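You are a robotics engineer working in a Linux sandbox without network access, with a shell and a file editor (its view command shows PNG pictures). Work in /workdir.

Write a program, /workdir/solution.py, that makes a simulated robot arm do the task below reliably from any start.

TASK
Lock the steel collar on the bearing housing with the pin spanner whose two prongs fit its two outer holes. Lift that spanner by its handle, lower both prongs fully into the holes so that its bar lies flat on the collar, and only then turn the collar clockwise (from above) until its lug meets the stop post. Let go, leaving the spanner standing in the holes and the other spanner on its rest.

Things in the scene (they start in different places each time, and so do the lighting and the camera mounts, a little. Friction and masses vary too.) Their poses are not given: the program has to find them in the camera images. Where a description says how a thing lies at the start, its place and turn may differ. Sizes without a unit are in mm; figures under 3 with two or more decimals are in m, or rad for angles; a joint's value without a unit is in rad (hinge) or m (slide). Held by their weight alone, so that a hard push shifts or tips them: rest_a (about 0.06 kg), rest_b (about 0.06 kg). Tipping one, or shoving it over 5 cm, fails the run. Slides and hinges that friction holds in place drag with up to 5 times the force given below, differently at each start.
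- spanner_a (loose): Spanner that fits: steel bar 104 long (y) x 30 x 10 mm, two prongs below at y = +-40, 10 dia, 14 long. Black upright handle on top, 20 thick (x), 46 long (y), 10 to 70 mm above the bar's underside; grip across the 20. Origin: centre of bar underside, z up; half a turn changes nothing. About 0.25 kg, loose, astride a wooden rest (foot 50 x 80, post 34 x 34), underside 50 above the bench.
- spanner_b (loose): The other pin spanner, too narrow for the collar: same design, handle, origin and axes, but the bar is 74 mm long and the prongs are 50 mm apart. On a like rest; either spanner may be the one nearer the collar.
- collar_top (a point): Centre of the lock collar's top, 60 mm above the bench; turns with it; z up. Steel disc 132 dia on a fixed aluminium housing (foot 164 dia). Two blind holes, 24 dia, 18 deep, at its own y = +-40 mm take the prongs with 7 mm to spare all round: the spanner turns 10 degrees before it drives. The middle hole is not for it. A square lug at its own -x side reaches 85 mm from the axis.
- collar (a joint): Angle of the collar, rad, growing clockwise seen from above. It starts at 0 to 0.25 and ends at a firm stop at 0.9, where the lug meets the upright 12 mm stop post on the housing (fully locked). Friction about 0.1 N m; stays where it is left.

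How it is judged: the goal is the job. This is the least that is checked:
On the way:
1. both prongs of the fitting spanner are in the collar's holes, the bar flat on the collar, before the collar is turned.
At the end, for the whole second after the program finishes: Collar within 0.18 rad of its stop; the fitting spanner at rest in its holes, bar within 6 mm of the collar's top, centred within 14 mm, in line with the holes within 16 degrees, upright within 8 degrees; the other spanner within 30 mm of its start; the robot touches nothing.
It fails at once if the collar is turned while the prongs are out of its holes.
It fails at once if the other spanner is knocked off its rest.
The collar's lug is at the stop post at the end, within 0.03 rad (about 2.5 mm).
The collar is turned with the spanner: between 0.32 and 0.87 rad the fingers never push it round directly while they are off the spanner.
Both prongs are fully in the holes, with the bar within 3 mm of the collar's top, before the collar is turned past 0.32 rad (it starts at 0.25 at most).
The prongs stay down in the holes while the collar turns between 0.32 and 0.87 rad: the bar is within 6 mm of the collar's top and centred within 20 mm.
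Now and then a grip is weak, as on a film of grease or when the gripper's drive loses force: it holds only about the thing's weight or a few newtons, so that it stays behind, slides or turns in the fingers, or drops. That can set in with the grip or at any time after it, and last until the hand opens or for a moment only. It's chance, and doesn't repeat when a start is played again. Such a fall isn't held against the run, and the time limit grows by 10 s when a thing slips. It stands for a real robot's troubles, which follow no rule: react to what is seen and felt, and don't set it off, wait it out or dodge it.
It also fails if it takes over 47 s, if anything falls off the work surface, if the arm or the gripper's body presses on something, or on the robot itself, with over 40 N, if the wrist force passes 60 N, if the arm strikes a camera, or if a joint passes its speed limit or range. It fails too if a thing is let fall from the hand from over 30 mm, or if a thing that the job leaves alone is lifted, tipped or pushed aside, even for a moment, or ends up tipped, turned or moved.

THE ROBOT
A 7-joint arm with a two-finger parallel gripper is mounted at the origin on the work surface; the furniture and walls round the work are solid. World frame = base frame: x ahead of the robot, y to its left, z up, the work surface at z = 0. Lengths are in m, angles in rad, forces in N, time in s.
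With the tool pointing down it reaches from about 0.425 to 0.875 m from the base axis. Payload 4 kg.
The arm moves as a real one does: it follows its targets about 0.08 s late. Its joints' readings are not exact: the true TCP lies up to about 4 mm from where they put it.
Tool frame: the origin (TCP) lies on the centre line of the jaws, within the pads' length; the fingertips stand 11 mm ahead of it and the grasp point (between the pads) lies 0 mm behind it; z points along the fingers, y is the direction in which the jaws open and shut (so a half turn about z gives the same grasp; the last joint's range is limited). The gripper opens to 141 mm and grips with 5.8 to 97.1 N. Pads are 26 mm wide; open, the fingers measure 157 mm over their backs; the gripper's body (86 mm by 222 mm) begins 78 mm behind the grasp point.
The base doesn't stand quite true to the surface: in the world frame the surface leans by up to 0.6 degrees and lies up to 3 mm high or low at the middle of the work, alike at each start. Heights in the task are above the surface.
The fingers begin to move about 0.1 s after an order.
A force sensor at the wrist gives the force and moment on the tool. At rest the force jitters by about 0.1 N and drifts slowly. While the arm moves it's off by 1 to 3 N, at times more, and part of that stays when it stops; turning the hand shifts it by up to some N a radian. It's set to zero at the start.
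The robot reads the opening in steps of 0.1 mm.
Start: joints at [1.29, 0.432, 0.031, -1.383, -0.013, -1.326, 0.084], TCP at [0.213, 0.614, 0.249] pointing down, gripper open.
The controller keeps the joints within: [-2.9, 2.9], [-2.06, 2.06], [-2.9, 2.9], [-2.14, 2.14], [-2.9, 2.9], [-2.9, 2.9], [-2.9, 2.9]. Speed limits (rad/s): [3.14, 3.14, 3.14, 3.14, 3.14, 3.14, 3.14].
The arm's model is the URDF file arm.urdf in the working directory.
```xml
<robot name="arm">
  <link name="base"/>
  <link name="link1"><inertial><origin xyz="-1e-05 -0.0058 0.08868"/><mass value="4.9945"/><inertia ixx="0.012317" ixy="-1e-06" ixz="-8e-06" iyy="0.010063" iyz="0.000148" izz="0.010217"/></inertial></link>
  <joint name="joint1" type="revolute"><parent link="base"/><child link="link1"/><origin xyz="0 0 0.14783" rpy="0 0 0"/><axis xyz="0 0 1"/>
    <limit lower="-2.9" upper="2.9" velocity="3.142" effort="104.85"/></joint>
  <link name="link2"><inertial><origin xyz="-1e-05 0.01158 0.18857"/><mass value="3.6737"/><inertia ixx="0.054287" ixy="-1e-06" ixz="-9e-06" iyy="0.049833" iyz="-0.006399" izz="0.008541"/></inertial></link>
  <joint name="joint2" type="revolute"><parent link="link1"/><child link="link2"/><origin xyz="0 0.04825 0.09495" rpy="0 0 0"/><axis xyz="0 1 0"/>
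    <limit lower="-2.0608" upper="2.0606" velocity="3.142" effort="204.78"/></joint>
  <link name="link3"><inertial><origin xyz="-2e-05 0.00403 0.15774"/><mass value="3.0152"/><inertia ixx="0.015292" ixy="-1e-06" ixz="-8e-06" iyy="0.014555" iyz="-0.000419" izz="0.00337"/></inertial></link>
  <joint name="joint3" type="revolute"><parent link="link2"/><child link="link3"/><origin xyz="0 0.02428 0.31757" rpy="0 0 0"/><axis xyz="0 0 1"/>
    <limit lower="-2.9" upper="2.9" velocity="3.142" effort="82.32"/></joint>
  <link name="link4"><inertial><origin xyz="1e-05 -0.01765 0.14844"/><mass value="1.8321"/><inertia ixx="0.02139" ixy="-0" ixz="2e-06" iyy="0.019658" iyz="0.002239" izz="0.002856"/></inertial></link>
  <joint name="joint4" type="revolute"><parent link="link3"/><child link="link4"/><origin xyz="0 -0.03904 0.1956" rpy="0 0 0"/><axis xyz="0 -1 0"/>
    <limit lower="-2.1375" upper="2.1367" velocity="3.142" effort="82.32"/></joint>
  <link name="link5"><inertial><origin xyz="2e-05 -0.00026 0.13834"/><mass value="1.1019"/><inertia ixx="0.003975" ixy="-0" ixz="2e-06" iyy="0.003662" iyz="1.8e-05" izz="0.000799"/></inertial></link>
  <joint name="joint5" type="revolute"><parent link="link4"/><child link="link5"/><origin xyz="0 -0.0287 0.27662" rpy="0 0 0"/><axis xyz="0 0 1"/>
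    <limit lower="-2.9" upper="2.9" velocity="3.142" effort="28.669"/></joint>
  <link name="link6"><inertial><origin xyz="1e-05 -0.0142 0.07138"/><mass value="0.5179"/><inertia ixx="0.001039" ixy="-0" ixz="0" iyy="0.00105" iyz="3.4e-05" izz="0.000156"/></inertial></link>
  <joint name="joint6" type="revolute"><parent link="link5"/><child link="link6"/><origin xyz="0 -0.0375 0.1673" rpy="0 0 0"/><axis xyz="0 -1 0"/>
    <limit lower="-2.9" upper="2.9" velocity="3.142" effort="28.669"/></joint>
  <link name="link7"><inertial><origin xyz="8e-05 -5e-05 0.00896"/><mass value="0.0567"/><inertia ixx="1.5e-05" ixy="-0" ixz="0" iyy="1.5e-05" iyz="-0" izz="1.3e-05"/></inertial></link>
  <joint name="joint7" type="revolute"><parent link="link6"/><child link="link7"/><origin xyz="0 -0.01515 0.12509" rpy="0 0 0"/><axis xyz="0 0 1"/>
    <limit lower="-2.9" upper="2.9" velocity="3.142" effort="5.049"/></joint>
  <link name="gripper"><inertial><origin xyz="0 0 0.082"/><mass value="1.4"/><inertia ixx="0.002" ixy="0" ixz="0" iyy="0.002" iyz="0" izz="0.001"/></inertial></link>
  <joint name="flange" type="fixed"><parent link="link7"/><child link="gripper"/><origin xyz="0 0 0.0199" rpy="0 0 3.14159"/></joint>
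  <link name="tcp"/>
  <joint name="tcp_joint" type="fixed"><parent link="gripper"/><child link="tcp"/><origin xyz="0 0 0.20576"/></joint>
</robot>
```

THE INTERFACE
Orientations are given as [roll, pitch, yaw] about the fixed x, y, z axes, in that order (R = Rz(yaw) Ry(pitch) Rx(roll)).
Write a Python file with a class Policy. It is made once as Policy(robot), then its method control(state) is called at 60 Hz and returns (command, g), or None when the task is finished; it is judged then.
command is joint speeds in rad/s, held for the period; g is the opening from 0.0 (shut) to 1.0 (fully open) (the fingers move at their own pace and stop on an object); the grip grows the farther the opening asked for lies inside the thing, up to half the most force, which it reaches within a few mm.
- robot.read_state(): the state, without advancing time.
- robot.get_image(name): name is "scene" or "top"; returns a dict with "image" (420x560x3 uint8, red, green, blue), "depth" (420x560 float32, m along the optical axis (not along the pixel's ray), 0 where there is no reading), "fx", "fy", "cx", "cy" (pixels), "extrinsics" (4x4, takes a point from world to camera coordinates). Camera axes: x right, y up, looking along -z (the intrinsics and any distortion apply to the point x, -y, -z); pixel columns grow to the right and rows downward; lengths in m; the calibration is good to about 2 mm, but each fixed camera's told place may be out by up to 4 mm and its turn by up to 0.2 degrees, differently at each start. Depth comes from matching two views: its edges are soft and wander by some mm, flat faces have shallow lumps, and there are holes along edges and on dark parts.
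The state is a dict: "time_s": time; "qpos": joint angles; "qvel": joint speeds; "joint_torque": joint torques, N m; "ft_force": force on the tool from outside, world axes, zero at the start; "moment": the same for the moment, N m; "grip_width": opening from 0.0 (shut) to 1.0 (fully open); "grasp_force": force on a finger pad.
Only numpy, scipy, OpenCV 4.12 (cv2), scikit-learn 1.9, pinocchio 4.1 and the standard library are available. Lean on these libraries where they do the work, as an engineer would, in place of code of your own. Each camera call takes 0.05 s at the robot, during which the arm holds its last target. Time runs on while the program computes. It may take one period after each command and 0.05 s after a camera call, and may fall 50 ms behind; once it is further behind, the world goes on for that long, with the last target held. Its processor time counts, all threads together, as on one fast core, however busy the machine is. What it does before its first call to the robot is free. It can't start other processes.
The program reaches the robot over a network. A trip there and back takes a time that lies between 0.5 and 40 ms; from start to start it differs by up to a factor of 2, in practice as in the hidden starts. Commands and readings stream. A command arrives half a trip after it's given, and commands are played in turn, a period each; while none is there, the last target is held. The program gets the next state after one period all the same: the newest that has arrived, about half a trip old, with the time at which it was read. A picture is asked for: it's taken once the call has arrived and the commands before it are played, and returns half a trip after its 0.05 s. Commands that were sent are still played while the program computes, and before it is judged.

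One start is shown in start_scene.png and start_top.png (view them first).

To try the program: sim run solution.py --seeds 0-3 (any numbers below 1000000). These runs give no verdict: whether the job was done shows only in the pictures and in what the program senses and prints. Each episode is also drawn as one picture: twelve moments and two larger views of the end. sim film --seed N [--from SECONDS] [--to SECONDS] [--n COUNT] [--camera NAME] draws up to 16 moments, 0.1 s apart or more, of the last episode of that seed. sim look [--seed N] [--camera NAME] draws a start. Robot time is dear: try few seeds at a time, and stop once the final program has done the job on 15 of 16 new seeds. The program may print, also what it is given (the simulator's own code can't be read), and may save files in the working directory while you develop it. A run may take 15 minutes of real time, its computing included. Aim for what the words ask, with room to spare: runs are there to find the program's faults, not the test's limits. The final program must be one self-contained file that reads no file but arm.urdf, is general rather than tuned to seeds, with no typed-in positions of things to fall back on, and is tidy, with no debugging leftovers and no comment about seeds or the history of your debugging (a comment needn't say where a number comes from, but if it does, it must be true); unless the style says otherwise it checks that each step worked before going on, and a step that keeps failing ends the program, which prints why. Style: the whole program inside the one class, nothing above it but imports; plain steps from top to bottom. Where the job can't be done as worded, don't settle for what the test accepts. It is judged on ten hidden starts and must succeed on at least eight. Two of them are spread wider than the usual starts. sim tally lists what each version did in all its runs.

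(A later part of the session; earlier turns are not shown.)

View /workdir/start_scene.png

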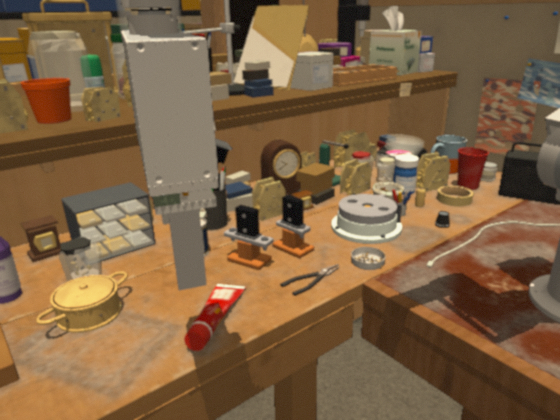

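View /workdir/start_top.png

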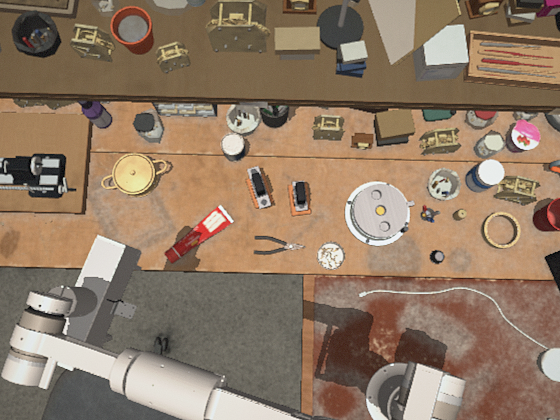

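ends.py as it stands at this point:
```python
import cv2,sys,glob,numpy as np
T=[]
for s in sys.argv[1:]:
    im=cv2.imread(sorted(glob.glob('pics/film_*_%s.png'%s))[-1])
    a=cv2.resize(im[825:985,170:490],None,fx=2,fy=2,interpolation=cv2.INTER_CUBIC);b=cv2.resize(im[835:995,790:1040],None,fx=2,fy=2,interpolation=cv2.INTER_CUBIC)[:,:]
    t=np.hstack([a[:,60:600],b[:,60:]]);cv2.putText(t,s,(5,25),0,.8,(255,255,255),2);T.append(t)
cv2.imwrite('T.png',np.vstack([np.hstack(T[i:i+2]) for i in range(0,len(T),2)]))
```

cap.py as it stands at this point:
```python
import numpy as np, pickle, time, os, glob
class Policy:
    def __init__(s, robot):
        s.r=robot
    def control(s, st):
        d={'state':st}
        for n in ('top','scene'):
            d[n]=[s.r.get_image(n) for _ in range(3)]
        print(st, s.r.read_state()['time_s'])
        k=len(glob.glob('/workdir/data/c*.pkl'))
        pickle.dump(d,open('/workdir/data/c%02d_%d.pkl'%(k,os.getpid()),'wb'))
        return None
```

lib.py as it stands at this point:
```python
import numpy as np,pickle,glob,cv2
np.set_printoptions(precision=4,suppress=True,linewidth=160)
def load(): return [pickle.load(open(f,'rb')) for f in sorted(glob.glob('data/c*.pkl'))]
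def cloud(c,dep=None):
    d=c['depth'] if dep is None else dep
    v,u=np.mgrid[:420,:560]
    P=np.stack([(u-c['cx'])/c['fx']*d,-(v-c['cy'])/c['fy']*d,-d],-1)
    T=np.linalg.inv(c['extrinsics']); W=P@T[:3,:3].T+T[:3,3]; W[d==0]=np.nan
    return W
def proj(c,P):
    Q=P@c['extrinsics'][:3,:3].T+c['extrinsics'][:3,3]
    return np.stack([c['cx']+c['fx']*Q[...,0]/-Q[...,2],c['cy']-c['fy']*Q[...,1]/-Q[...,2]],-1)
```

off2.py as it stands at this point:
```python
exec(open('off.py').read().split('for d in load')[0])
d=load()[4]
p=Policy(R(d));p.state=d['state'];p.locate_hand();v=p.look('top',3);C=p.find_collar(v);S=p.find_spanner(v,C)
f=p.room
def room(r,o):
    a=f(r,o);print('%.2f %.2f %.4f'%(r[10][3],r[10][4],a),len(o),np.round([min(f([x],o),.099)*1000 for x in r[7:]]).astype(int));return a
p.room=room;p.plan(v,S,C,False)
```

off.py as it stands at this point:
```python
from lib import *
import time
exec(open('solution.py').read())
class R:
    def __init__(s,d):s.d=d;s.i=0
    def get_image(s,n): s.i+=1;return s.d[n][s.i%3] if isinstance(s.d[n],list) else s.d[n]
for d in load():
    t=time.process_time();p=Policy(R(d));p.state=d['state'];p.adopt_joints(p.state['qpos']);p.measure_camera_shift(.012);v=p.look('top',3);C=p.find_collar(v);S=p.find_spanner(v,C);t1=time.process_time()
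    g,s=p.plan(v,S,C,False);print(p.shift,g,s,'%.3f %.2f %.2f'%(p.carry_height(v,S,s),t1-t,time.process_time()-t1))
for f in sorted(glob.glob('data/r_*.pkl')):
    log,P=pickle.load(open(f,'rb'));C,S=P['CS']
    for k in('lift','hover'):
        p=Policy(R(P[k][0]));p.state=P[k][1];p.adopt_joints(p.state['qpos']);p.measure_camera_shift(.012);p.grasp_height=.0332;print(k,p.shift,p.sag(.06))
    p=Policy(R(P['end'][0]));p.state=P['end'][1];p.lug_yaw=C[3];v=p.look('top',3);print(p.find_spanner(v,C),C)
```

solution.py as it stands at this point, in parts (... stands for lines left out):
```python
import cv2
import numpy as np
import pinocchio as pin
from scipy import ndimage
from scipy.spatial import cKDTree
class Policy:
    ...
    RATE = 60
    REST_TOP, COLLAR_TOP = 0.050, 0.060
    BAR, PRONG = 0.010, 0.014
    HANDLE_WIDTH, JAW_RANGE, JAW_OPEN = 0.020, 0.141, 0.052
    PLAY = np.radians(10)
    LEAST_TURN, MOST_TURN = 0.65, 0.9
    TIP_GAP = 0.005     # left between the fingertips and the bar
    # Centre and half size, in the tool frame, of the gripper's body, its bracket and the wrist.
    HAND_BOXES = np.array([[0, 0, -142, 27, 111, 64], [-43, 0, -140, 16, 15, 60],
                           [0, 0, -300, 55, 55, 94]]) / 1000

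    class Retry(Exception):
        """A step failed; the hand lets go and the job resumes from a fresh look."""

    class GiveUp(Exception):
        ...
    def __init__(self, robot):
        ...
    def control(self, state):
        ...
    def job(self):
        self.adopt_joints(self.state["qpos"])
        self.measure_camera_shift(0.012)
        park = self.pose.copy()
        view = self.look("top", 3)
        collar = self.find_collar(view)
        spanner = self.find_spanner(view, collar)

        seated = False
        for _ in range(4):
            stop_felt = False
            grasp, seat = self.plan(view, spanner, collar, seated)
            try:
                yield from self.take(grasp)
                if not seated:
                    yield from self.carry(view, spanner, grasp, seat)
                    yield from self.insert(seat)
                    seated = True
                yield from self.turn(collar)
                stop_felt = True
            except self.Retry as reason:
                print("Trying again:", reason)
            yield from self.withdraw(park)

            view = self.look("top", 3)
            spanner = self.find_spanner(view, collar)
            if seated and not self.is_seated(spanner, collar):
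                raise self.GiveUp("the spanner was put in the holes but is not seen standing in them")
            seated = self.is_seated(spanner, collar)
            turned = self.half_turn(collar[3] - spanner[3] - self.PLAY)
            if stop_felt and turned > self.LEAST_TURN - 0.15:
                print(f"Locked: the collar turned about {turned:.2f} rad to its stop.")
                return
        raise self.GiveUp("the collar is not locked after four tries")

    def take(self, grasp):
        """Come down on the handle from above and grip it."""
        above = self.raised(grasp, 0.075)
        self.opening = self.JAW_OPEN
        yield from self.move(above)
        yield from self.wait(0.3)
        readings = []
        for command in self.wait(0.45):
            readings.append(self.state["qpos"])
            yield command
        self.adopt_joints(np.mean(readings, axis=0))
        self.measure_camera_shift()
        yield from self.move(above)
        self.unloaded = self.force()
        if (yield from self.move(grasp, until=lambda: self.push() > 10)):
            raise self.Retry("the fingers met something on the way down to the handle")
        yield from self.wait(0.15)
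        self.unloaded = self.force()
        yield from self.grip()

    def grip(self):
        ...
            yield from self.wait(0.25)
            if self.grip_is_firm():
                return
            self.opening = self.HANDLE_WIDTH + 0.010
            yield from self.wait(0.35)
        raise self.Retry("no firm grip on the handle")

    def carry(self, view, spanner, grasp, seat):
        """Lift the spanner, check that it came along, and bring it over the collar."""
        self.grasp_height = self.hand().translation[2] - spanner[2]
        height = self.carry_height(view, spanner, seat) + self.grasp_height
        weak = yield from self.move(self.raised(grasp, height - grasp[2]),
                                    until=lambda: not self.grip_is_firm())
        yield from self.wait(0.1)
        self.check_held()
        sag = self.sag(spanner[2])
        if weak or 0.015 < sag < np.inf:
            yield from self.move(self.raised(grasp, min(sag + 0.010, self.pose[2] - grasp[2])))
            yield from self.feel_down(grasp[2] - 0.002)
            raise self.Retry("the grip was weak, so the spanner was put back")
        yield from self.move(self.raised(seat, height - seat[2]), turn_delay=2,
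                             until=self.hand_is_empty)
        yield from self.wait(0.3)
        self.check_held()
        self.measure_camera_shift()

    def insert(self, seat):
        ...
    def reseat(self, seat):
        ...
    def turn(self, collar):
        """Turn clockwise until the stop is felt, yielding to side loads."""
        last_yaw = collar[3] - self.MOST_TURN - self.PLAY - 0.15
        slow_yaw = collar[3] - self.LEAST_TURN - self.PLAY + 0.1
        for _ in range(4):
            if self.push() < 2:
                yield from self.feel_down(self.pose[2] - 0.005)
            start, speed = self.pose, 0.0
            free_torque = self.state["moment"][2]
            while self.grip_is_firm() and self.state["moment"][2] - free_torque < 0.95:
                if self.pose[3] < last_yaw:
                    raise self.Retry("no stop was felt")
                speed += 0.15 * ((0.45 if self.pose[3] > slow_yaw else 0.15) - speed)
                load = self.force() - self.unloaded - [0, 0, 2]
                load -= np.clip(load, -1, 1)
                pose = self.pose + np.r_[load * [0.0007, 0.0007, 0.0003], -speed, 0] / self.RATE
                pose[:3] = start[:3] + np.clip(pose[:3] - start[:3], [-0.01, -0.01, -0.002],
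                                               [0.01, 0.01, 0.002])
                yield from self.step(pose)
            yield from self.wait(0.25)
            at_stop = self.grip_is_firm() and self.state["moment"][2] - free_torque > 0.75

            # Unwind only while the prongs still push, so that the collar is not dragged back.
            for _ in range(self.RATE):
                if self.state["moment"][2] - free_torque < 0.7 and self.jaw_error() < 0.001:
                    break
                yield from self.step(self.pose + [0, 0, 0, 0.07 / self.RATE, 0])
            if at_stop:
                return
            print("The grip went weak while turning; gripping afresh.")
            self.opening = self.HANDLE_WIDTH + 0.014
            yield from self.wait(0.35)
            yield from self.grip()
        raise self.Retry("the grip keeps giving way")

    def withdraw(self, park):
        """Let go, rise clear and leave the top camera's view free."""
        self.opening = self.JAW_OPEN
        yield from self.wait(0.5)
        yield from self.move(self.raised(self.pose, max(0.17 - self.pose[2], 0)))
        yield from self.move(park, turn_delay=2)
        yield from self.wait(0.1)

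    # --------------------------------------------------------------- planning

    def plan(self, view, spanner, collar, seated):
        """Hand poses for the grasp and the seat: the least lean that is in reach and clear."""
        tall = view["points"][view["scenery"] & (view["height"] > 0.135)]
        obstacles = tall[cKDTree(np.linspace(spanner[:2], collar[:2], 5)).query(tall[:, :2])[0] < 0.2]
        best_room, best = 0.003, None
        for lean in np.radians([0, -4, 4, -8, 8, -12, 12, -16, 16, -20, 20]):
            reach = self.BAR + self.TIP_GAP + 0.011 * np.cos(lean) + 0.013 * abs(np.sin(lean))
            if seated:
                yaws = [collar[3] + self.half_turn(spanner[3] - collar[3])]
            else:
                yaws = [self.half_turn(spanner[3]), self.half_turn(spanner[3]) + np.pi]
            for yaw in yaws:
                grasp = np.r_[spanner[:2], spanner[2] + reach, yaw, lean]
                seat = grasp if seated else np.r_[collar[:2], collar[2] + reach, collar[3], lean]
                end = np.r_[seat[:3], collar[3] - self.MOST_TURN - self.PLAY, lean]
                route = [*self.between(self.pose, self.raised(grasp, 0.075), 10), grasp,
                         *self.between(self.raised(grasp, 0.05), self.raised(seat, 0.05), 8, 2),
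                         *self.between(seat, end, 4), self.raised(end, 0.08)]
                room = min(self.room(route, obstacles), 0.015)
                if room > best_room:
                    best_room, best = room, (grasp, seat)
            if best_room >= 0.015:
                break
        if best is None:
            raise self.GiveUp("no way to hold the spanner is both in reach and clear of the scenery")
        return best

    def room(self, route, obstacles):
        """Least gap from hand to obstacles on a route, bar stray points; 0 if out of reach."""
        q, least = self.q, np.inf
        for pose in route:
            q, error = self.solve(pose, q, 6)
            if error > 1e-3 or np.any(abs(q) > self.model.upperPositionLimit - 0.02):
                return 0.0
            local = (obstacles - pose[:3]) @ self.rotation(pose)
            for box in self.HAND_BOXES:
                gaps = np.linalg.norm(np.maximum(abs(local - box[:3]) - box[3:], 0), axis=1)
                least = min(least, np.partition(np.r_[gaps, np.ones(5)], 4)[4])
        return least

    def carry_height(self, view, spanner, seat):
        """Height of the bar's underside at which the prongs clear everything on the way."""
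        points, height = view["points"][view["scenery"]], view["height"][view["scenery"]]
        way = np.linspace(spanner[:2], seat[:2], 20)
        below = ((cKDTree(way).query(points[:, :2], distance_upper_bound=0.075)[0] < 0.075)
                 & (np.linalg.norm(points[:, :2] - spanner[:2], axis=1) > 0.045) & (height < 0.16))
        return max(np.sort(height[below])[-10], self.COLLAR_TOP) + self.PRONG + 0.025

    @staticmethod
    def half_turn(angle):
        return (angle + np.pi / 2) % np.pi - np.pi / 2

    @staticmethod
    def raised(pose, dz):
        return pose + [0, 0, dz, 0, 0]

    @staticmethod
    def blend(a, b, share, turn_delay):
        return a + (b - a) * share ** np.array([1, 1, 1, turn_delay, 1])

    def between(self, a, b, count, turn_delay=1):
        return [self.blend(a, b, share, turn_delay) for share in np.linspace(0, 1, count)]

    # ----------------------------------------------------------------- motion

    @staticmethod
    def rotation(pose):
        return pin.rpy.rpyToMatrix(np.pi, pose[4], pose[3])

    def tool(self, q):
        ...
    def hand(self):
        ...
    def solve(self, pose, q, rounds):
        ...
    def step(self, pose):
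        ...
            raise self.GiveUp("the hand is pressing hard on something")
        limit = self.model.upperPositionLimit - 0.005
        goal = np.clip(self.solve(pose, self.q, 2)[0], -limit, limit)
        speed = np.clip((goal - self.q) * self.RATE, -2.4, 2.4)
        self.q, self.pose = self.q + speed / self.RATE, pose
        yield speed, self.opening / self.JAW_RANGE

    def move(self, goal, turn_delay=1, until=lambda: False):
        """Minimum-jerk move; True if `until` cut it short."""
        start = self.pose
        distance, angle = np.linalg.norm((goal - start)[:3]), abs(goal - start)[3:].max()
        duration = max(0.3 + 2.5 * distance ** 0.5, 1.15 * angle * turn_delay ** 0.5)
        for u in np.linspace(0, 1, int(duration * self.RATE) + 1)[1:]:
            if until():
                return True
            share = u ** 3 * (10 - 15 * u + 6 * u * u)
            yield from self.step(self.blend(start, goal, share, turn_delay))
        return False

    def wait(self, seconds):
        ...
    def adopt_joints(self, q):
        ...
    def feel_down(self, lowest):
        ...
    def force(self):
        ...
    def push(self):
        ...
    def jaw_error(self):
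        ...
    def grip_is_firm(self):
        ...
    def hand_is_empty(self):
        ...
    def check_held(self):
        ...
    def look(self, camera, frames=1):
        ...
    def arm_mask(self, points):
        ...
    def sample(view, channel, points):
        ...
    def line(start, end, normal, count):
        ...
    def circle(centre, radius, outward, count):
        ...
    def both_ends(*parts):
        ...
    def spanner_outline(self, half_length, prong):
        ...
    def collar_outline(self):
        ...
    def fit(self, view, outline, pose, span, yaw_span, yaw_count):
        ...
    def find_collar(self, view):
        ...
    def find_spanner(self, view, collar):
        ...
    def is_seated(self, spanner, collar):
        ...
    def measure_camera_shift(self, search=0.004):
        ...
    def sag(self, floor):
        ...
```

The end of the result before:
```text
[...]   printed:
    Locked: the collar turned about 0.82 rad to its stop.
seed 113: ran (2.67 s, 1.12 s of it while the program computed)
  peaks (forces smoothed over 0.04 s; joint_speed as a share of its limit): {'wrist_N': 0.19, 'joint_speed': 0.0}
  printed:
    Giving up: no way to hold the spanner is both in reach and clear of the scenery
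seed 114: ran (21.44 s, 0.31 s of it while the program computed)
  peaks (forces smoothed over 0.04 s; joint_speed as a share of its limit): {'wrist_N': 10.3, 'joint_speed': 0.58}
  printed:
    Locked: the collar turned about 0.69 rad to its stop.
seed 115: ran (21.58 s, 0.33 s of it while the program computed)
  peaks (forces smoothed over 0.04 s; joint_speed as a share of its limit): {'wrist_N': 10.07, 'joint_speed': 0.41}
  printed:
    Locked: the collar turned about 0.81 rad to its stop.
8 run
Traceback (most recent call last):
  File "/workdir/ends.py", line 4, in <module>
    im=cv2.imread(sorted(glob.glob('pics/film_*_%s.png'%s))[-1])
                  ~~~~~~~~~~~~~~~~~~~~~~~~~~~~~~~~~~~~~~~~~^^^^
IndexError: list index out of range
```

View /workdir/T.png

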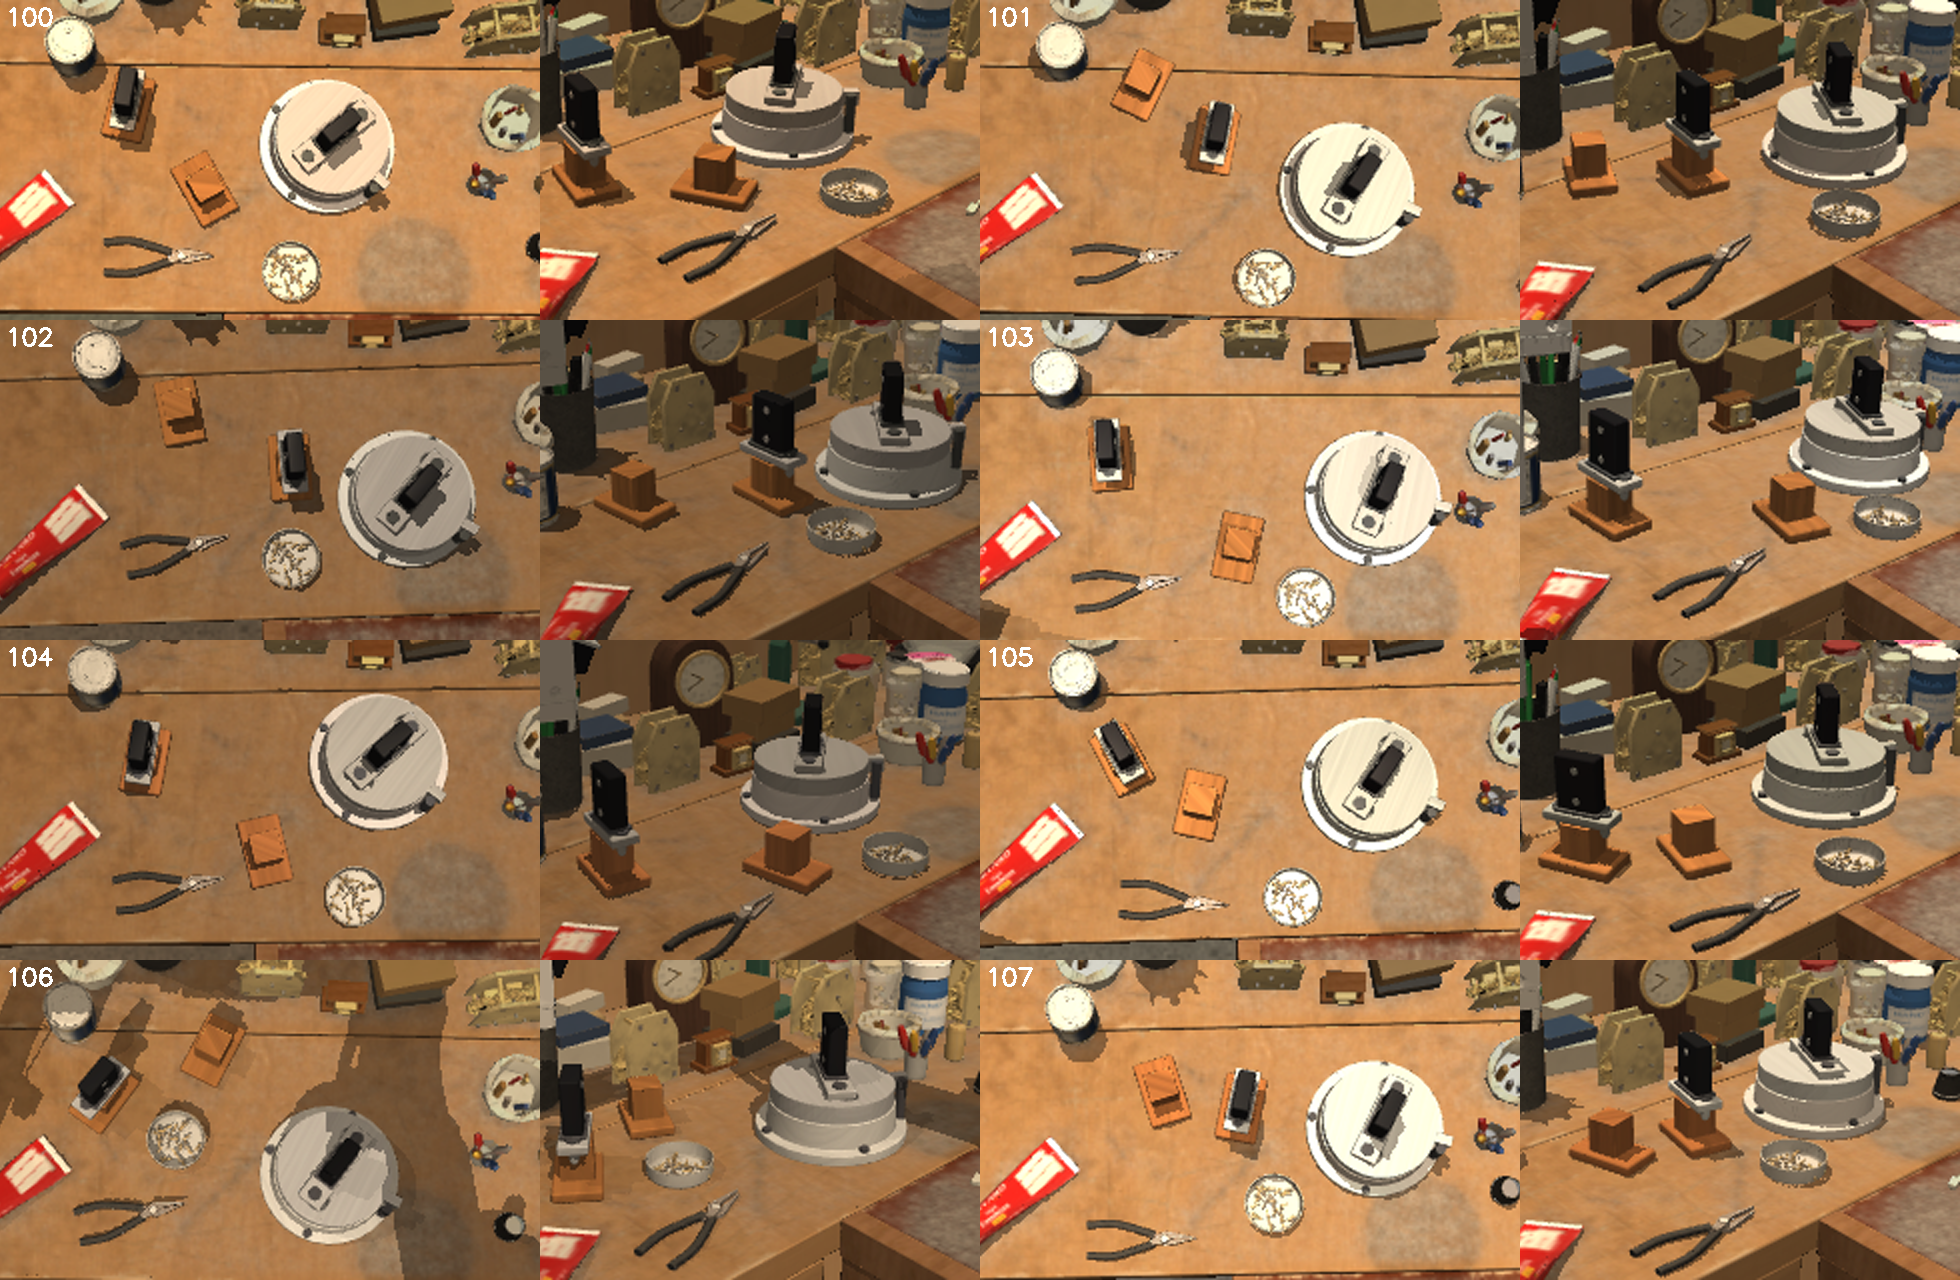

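```bash
cd /workdir; python3 ends.py 108 109 110 111 112 114 115 115; sim run cap.py --seeds 113 >/dev/null; sed -i 's/load()\[4\]/load()[8]/; s/p.locate_hand()/p.adopt_joints(p.state["qpos"]);p.measure_camera_shift(.012)/; s/^f=p.room/print(C,S);f=p.room/' off2.py; python3 off2.py 2>&1 | head -30; python3 -c "
from lib import *
cv2.imwrite('S.png',cv2.resize(load()[8]['top'][0]['image'][...,::-1],None,fx=2,fy=2))"
```

View /workdir/S.png

View /workdir/T.png

```text
[0.4996 0.0542 0.06   0.4694] [0.5706 0.3328 0.05   2.438 ]
-0.70 0.00 0.0000 14766 [97 36  0  0  0  0  6 30 55 84  0  0  0  0  0  0  0]
2.44 0.00 0.0000 14766 [43 10  0  0  0  0  0  0  0 10  0  0  0  0  0  0  0]
-0.70 -0.07 0.0000 14766 [99 42  0  0  0  0 13 37 65 93  0  0  0  0  0  0  0]
2.44 -0.07 0.0000 14766 [40  5  0  0  0  0  0  0  0 11  0  0  0  0  0  0  0]
-0.70 0.07 0.0000 14766 [92 30  0  0  0  0  0 23 46 74 80  0  0  0  0  0  0]
2.44 0.07 0.0000 14766 [46 14  0  0  0  0  0  0  1  9 24  0  0  0  0  0  0]
-0.70 -0.14 0.0000 14766 [99 47  0  0  0  5 20 44 73 99  0  0  0  0  0  0  0]
2.44 -0.14 0.0000 14766 [36  1  0  0  0  0  0  0  0  0  0  0  0  0  0  0  0]
-0.70 0.14 0.0000 14766 [87 23  0  0  0  0  0 15 35 61 67  0  0  0  0  0  0]
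2.44 0.14 0.0000 14766 [49 18  0  0  0  1  3  4  3  8 19  0  0  0  0  0  0]
-0.70 -0.21 0.0000 14766 [99 52  0  9  1 11 26 50 80  0  0  0  0  0  0  0  0]
2.44 -0.21 0.0000 14766 [33  0  0  0  0  0  0  0  0  0  0  0  0  0  0  0  0]
-0.70 0.21 0.0000 14766 [80 17  0  0  0  0  0  6 25 50 55 44  0  0  0  0  0]
2.44 0.21 0.0000 14766 [52 22  0  9  1  6  8 10  5  7 12 44  0  0  0  0  0]
-0.70 -0.28 0.0000 14766 [99 56  3 17  7 16 32 56 86  0  0  0  0  0  0  0  0]
2.44 -0.28 0.0000 14766 [29  0  0  0  0  0  0  0  0  0  0  0  0  0  0  0  0]
-0.70 0.28 0.0000 14766 [74 10  0  0  0  0  0  0 14 38 42 34 21 26  0  0 32]
2.44 0.28 0.0025 14766 [55 26  3 17  7 11 13 15  8  4  4 34 21 26  0  0 32]
-0.70 -0.35 0.0000 14766 [99 61  7 25 12 22 37 61  0  0  0  0  0  0  0  0  0]
2.44 -0.35 0.0000 14766 [26  0  0  0  0  0  0  0  0  0  0  0  0  0  0  0  0]
-0.70 0.35 0.0000 14766 [67  3  0  0  0  0  0  0  3 28 30 24  9 11 10  0 24]
2.44 0.35 0.0000 14766 [58 29  7 25 12 17 17 21 11  2  0 24  9 11 10  0 24]
Traceback (most recent call last):
  File "/workdir/off2.py", line 7, in <module>
    p.room=room;p.plan(v,S,C,False)
                ~~~~~~^^^^^^^^^^^^^
  File "<string>", line 254, in plan
Policy.GiveUp: no way to hold the spanner is both in reach and clear of the scenery
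```

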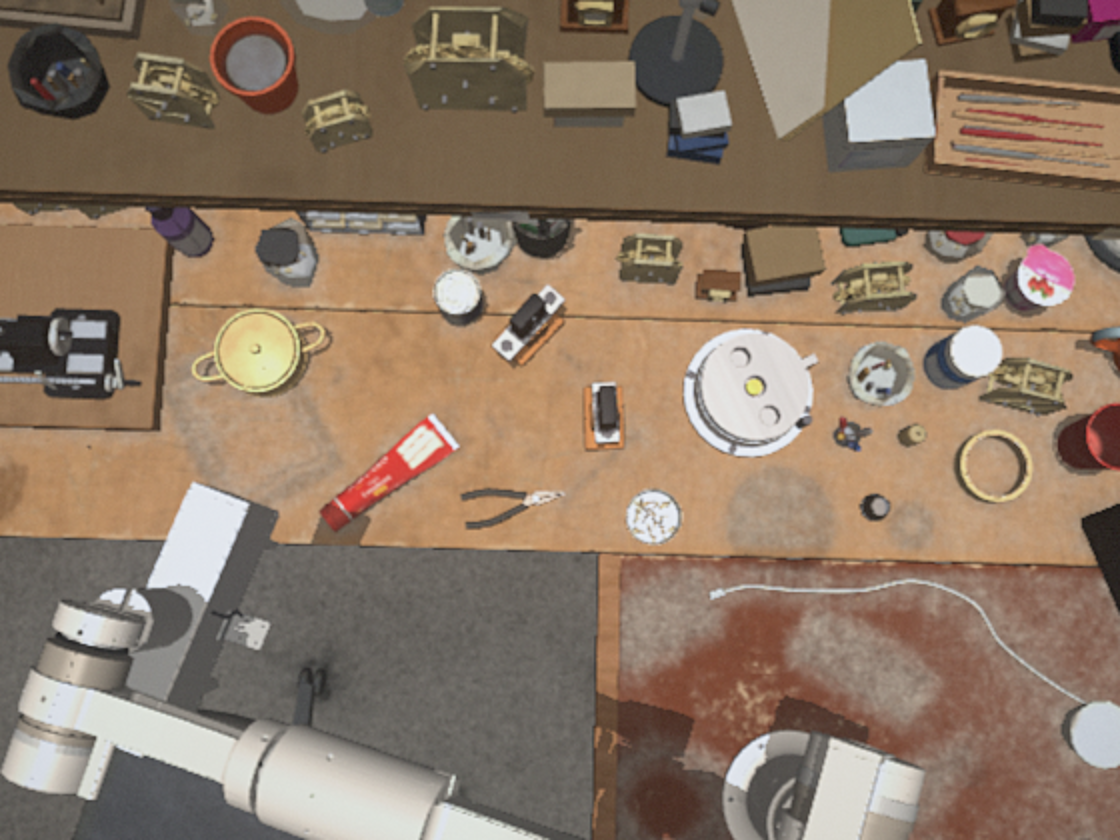

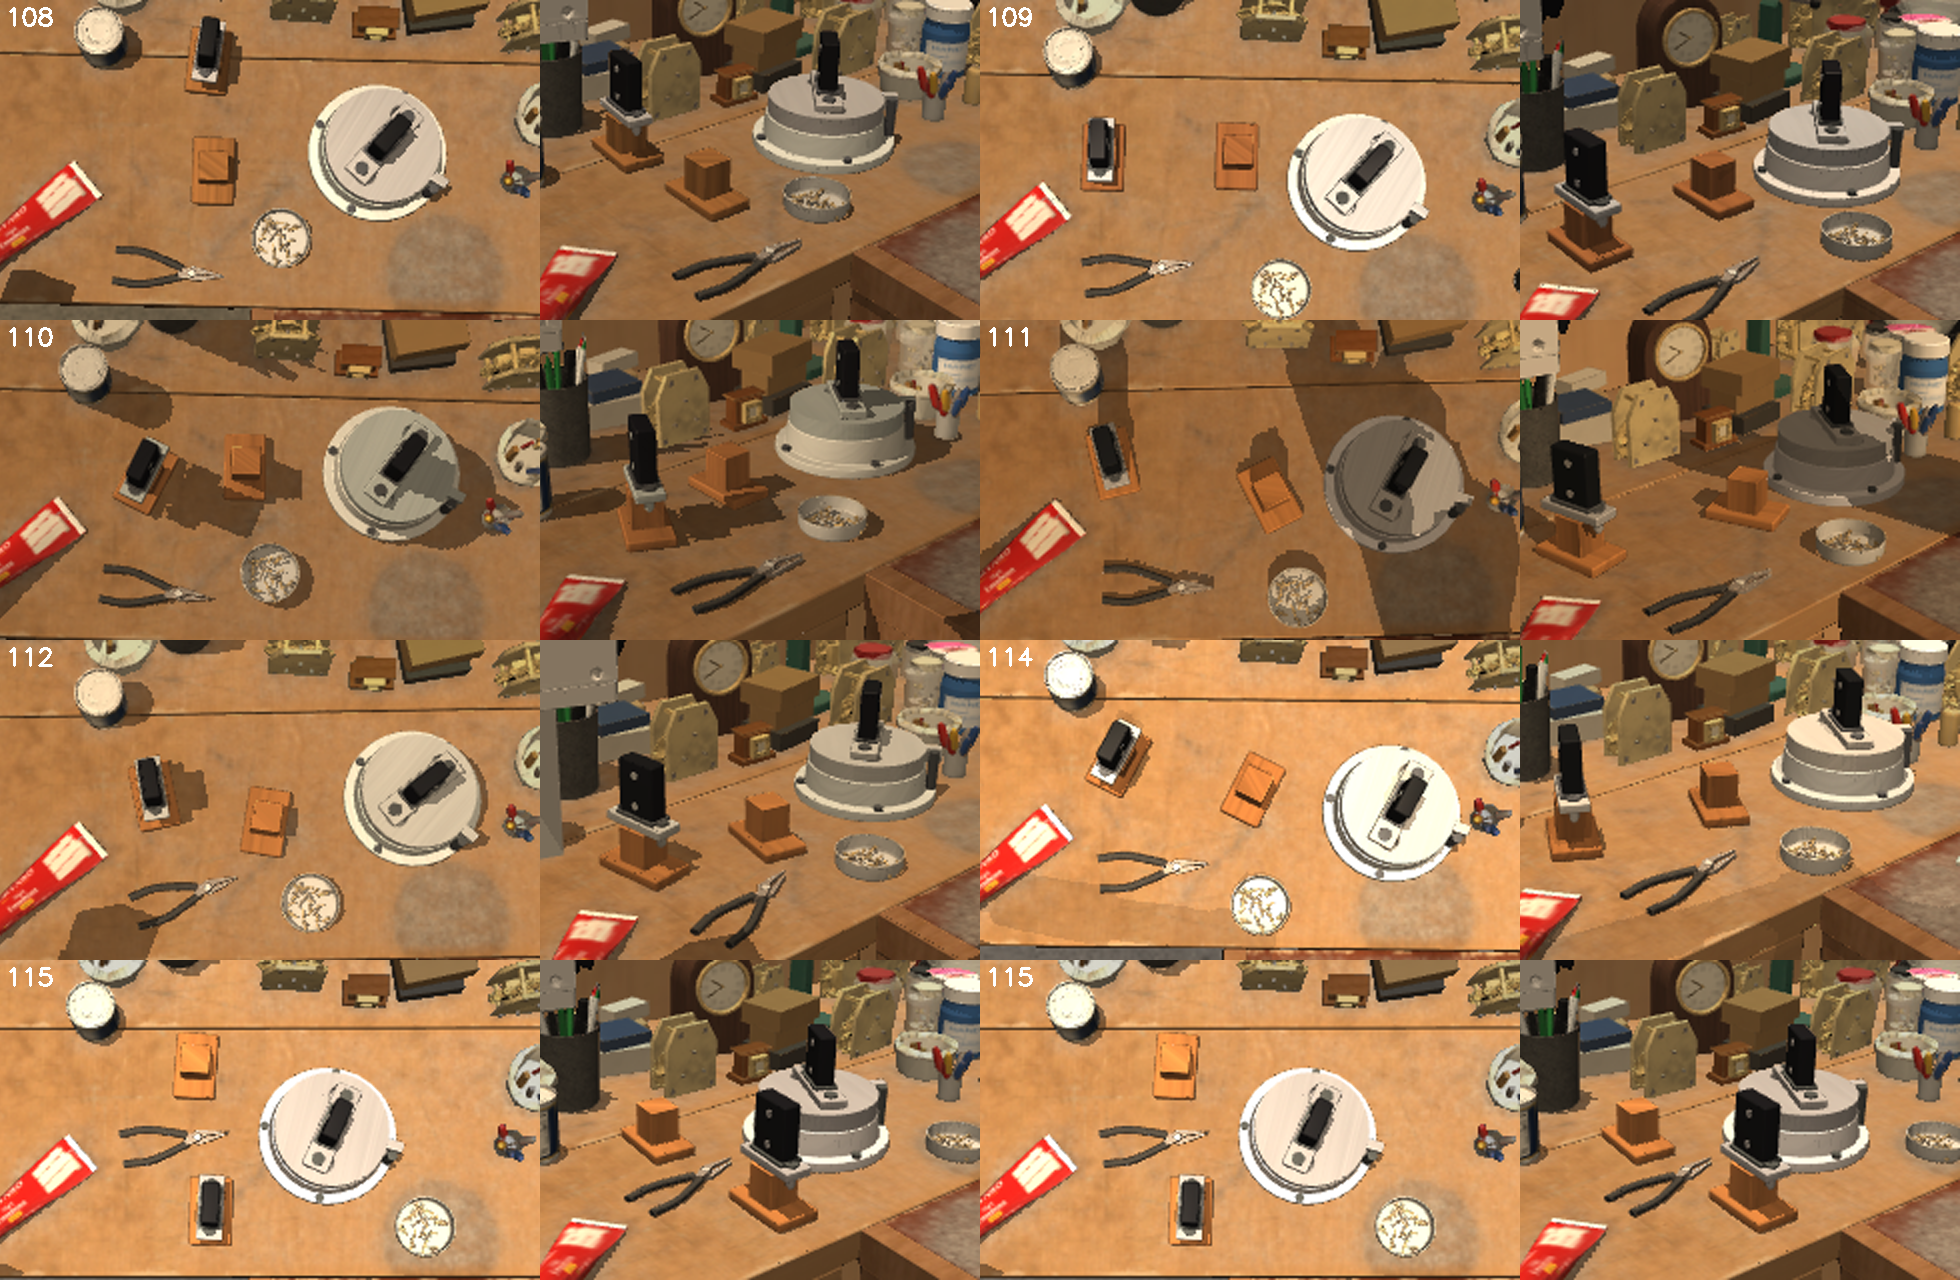

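```bash
cd /workdir; cp solution.py v_prev.py; python3 - <<'E'
s=open('solution.py').read()
def rep(a,b):
    global s
    assert s.count(a)==1,a
    s=s.replace(a,b)
def between(a,b,new):
    global s
    i=s.index(a);j=s.index(b,i);s=s[:i]+new+s[j:]
between('''        for _ in range(4):
            stop_felt''','''            except self.Retry''','''        for _ in range(5):
            stop_felt = False
            grasp, goal, to_collar = self.plan(view, spanner, collar, seated)
            try:
                yield from self.take(grasp)
                if not to_collar:
                    yield from self.set_square(grasp, goal)
                else:
                    if not seated:
                        yield from self.carry(view, spanner, grasp, goal)
                        yield from self.insert(goal)
                        seated = True
                    yield from self.turn(collar)
                    stop_felt = True
''')
rep("after four tries","after five tries")
rep("above = self.raised(grasp, 0.075)","above = self.drawn_back(grasp, self.HOVER)")
rep("    # Centre and half size,","    HOVER = 0.075       # above the grasp, where the fingertips clear the handle\n    # Centre and half size,")
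rep('''    def carry(self''','''    def set_square(self, grasp, square):
        """Turn the spanner just above its rest and put it down there again."""
        yield from self.move(self.raised(grasp, 0.008))
        if self.grip_is_firm():
            yield from self.move(self.raised(square, 0.008))
        yield from self.feel_down(grasp[2] - 0.003)
        print("The spanner was put back on its rest, to be gripped from a better angle.")

    def carry(self''')
rep("self.move(self.raised(grasp, height - grasp[2]),","self.move(self.drawn_back(grasp, height - grasp[2]),")
rep('''            yield from self.move(self.raised(grasp, min(sag + 0.010, self.pose[2] - grasp[2])))
''','''            yield from self.move(self.raised(grasp, min(sag + 0.010, self.pose[2] - grasp[2], 0.04)),
                                 until=lambda: self.push() > 5)
''')
rep('''height - seat[2]), turn_delay=2,
                             until=self.hand_is_empty)''','''height - seat[2]), until=self.hand_is_empty)''')
rep("self.carry_height(view, spanner, seat) +","self.carry_height(view, spanner, seat) +")
rep('''self.move(self.raised(self.pose, max(0.17 - self.pose[2], 0)))
        yield from self.move(park, turn_delay=2)''','''self.move(self.drawn_back(self.pose, max(0.165 - self.pose[2], 0)))
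        yield from self.move(park)''')
between('    def plan(','    def room(','''    def plan(self, view, spanner, collar, seated):
        """Hand poses for the grasp and for its goal, and whether that goal is the collar.

        A spanner that lies askew near the shelf may need more lean than the arm can
        keep up at the collar. Its goal is then to lie square on its own rest.
        """
        tall = view["points"][view["scenery"] & (view["height"] > 0.1)]
        obstacles = tall[cKDTree(np.linspace(spanner[:2], collar[:2], 5)).query(tall[:, :2])[0] < 0.2]
        facing = collar[3] if seated else 0
        spanner = np.r_[spanner[:3], facing + self.half_turn(spanner[3] - facing)]
        square = np.r_[spanner[:3] - [0.006, 0, 0], 0]
        locked = np.r_[collar[:3], collar[3] - self.MOST_TURN - self.PLAY]
        height = self.carry_height(view, spanner, collar)

        def route_to_collar(lean):
            grasp, seat, end = (self.holding(pose, lean) for pose in (spanner, collar, locked))
            carry = [self.drawn_back(grasp, height - spanner[2]), self.raised(seat, height - collar[2]), seat]
            return [self.drawn_back(grasp, self.HOVER), grasp, *([] if seated else carry),
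                    end, self.drawn_back(end, self.HOVER)]

        def route_to_square(lean):
            grasp, end = self.holding(spanner, lean), self.holding(square, lean)
            return [self.drawn_back(grasp, self.HOVER), grasp, end, self.drawn_back(end, self.HOVER)]

        lean, room = self.best_lean(route_to_collar, obstacles)
        if room < 0.010 and not seated and abs(spanner[3]) > 0.1:
            square_lean, square_room = self.best_lean(route_to_square, obstacles)
            if square_room > room:
                return self.holding(spanner, square_lean), self.holding(square, square_lean), False
        if lean is None:
            raise self.GiveUp("no way to hold the spanner is both in reach and clear of the scenery")
        return self.holding(spanner, lean), self.holding(collar, lean), True

    def best_lean(self, route, obstacles):
        """The least lean that leaves ample room, or else the roomiest; None if all are too tight."""
        best, best_room = None, 0.003
        for lean in np.radians(sorted(range(-32, 33, 4), key=abs)):
            room = self.room(route(lean), obstacles)
            if room > best_room:
                best, best_room = lean, room
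            if room > 0.015:
                break
        return best, best_room

''')
rep('''        q, least = self.q, np.inf
        for pose in route:
            q, error = self.solve(pose, q, 6)
            if error > 1e-3 or np.any(abs(q) > self.model.upperPositionLimit - 0.02):
                return 0.0
''','''        q, least = self.q, np.inf
        poses = np.vstack([np.linspace(a, b, 6)[1:] for a, b in zip([self.pose, *route], route)])
        for pose in poses:
            q, error = self.solve(pose, q, 5)
            if error > 1e-3 or np.any(abs(q) > self.model.upperPositionLimit - 0.02):
                return 0.0
        for pose in poses:
''')
rep('def carry_height(self, view, spanner, seat)','def carry_height(self, view, spanner, goal)')
rep('way = np.linspace(spanner[:2], seat[:2], 20)','way = np.linspace(spanner[:2], goal[:2], 20)')
rep('''distance_upper_bound=0.075)[0] < 0.075)''','''distance_upper_bound=0.08)[0] < 0.08)''')
between('''    @staticmethod
    def blend''','''    # ----------------------------------------------------------------- motion''','''    def drawn_back(self, pose, dz):
        """Raised; a hand that leans towards the base also backs off that way, away from the shelf."""
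        back = np.clip(dz * np.tan(pose[4]), -0.025, 0.025) * np.array([np.cos(pose[3]), np.sin(pose[3])])
        return self.raised(pose, dz) + np.r_[back * (back @ pose[:2] < 0), 0, 0, 0]

    def holding(self, spanner, lean):
        """The hand pose that holds a spanner low on its handle."""
        tips = 0.011 * np.cos(lean) + 0.013 * abs(np.sin(lean))
        return np.r_[spanner[:2], spanner[2] + self.BAR + self.TIP_GAP + tips, spanner[3], lean]

''')
rep("def move(self, goal, turn_delay=1, until","def move(self, goal, until")
rep("1.15 * angle * turn_delay ** 0.5","1.15 * angle")
rep("self.blend(start, goal, share, turn_delay)","start + (goal - start) * share")
open('solution.py','w').write(s)
E
sed -i 's/g,s=p.plan/g,s,tc=p.plan/; s/print(p.shift,g,s,/print(tc,g,s,/' off.py; python3 off.py | head -9
cat > cov.py <<'E'
exec(open('off.py').read().split('for d in load')[0])
d=load()[8];p=Policy(R(d));p.state=d['state'];p.adopt_joints(p.state['qpos']);p.measure_camera_shift(.012);v=p.look('top',3);C=p.find_collar(v);S=p.find_spanner(v,C)
for c in(S[:2],(0.47,0.235)): v['scenery']&=np.linalg.norm(v['points'][...,:2]-c,axis=-1)>.06
for cx,cy,cyaw in((.40,.04,.3),(.42,.03,.5),(.45,.06,.3),(.52,.1,-.1),(.535,.05,-.1)):
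    print('collar',cx,cy,cyaw)
    for x,y in((.38,.17),(.53,.3),(.55,.3),(.57,.3),(.59,.3)):
        o=[]
        for yaw in(-1.0,-.7,-.35,0,.35,.7,1.):
            C=np.array([cx,cy,.06,cyaw]);S=np.array([x,y,.05,yaw]);r=''
            try:
                g,t,tc=p.plan(v,S,C,False);r='%d'%round(np.degrees(g[4]))
                if not tc: r+='>';g,t,tc=p.plan(v,np.r_[t[:2],.05,0],C,False);r+='%d'%round(np.degrees(g[4]))
            except Policy.GiveUp: r+='X'
            o.append('%7s'%r)
        print(x,*o)
E
time python3 cov.py
```

```text
True [ 0.5012  0.385   0.076  -0.7103  0.    ] [0.4427 0.1449 0.086  0.0731 0.    ] 0.159 0.32 0.08
True [ 0.4753  0.3456  0.076  -0.5809  0.    ] [0.4864 0.1007 0.086  0.2586 0.    ] 0.157 0.19 0.08
True [ 0.4946  0.302   0.076  -0.4886  0.    ] [0.4511 0.0378 0.086  0.6494 0.    ] 0.162 0.17 0.09
True [0.5382 0.3292 0.076  0.2907 0.    ] [0.4555 0.067  0.086  0.1188 0.    ] 0.159 0.17 0.09
False [ 0.5467  0.3168  0.0785 -0.7261 -0.2094] [ 0.5407  0.3168  0.0785  0.     -0.2094] 0.099 0.25 0.56
True [ 0.4992  0.2989  0.076  -0.1652  0.    ] [ 0.4992  0.1382  0.086  -0.0179  0.    ] 0.105 0.19 0.09
True [ 0.5045  0.2567  0.076  -0.2983  0.    ] [0.453  0.0289 0.086  0.3367 0.    ] 0.103 0.22 0.08
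True [0.5057 0.3649 0.076  0.2842 0.    ] [0.4507 0.0517 0.086  0.2504 0.    ] 0.161 0.23 0.09
False [ 0.5706  0.3328  0.0792 -0.7036 -0.2793] [ 0.5646  0.3328  0.0792  0.     -0.2793] 0.106 0.20 0.98
collar 0.4 0.04 0.3
0.38      16      12      12      12      12      12      12
0.53   -8>12    0>12    0>12      12    0>12    0>12   -8>12
0.55   -20>X    -8>X     0>X       X     0>X    -8>X   -20>X
0.57       X   -16>X    -4>X       X    -4>X   -16>X   -24>X
0.59       X   -28>X   -12>X       X   -12>X   -28>X       X
collar 0.42 0.03 0.5
0.38      16      12       8       8       8       8       8
0.53    -8>8     0>8       8       8       8     0>8    -8>8
0.55   -20>8    -8>8     0>8       8     0>8    -8>8   -20>8
0.57       X   -16>X    -4>X       X    -4>X   -16>X   -24>X
0.59       X   -28>X   -12>X       X   -12>X   -28>X       X
collar 0.45 0.06 0.3
0.38      16      12       8       8       8       8       8
0.53    -8>0       0       0       0       0       0    -8>0
0.55   -20>0    -8>0       0       0       0    -8>0   -20>0
0.57       X   -16>0    -4>0       0    -4>0   -16>0   -24>0
0.59       X   -28>0   -12>0       X   -12>0   -28>0       X
collar 0.52 0.1 -0.1
0.38    16>X    12>X     8>X       X     8>X     8>X     8>X
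0.53      -8      -4      -4      -4      -4      -4      -8
0.55  -20>-4      -8      -4      -4      -4      -8  -20>-4
0.57       X  -16>-4      -4      -4      -4     -12  -24>-4
0.59       X  -28>-4     -12      -8     -12  -28>-4       X
collar 0.535 0.05 -0.1
0.38    16>X    12>X     8>X       X     8>X     8>X     8>X
0.53  -8>-12   0>-12   0>-12     -12   0>-12   0>-12  -8>-12
0.55 -20>-12  -8>-12   0>-12     -12   0>-12  -8>-12 -20>-12
0.57       X -16>-12  -4>-12     -12  -4>-12 -16>-12 -24>-12
0.59       X -28>-12 -12>-12     -12 -12>-12 -28>-12       X

real	1m57.845s
user	1m58.167s
sys	0m0.132s
```

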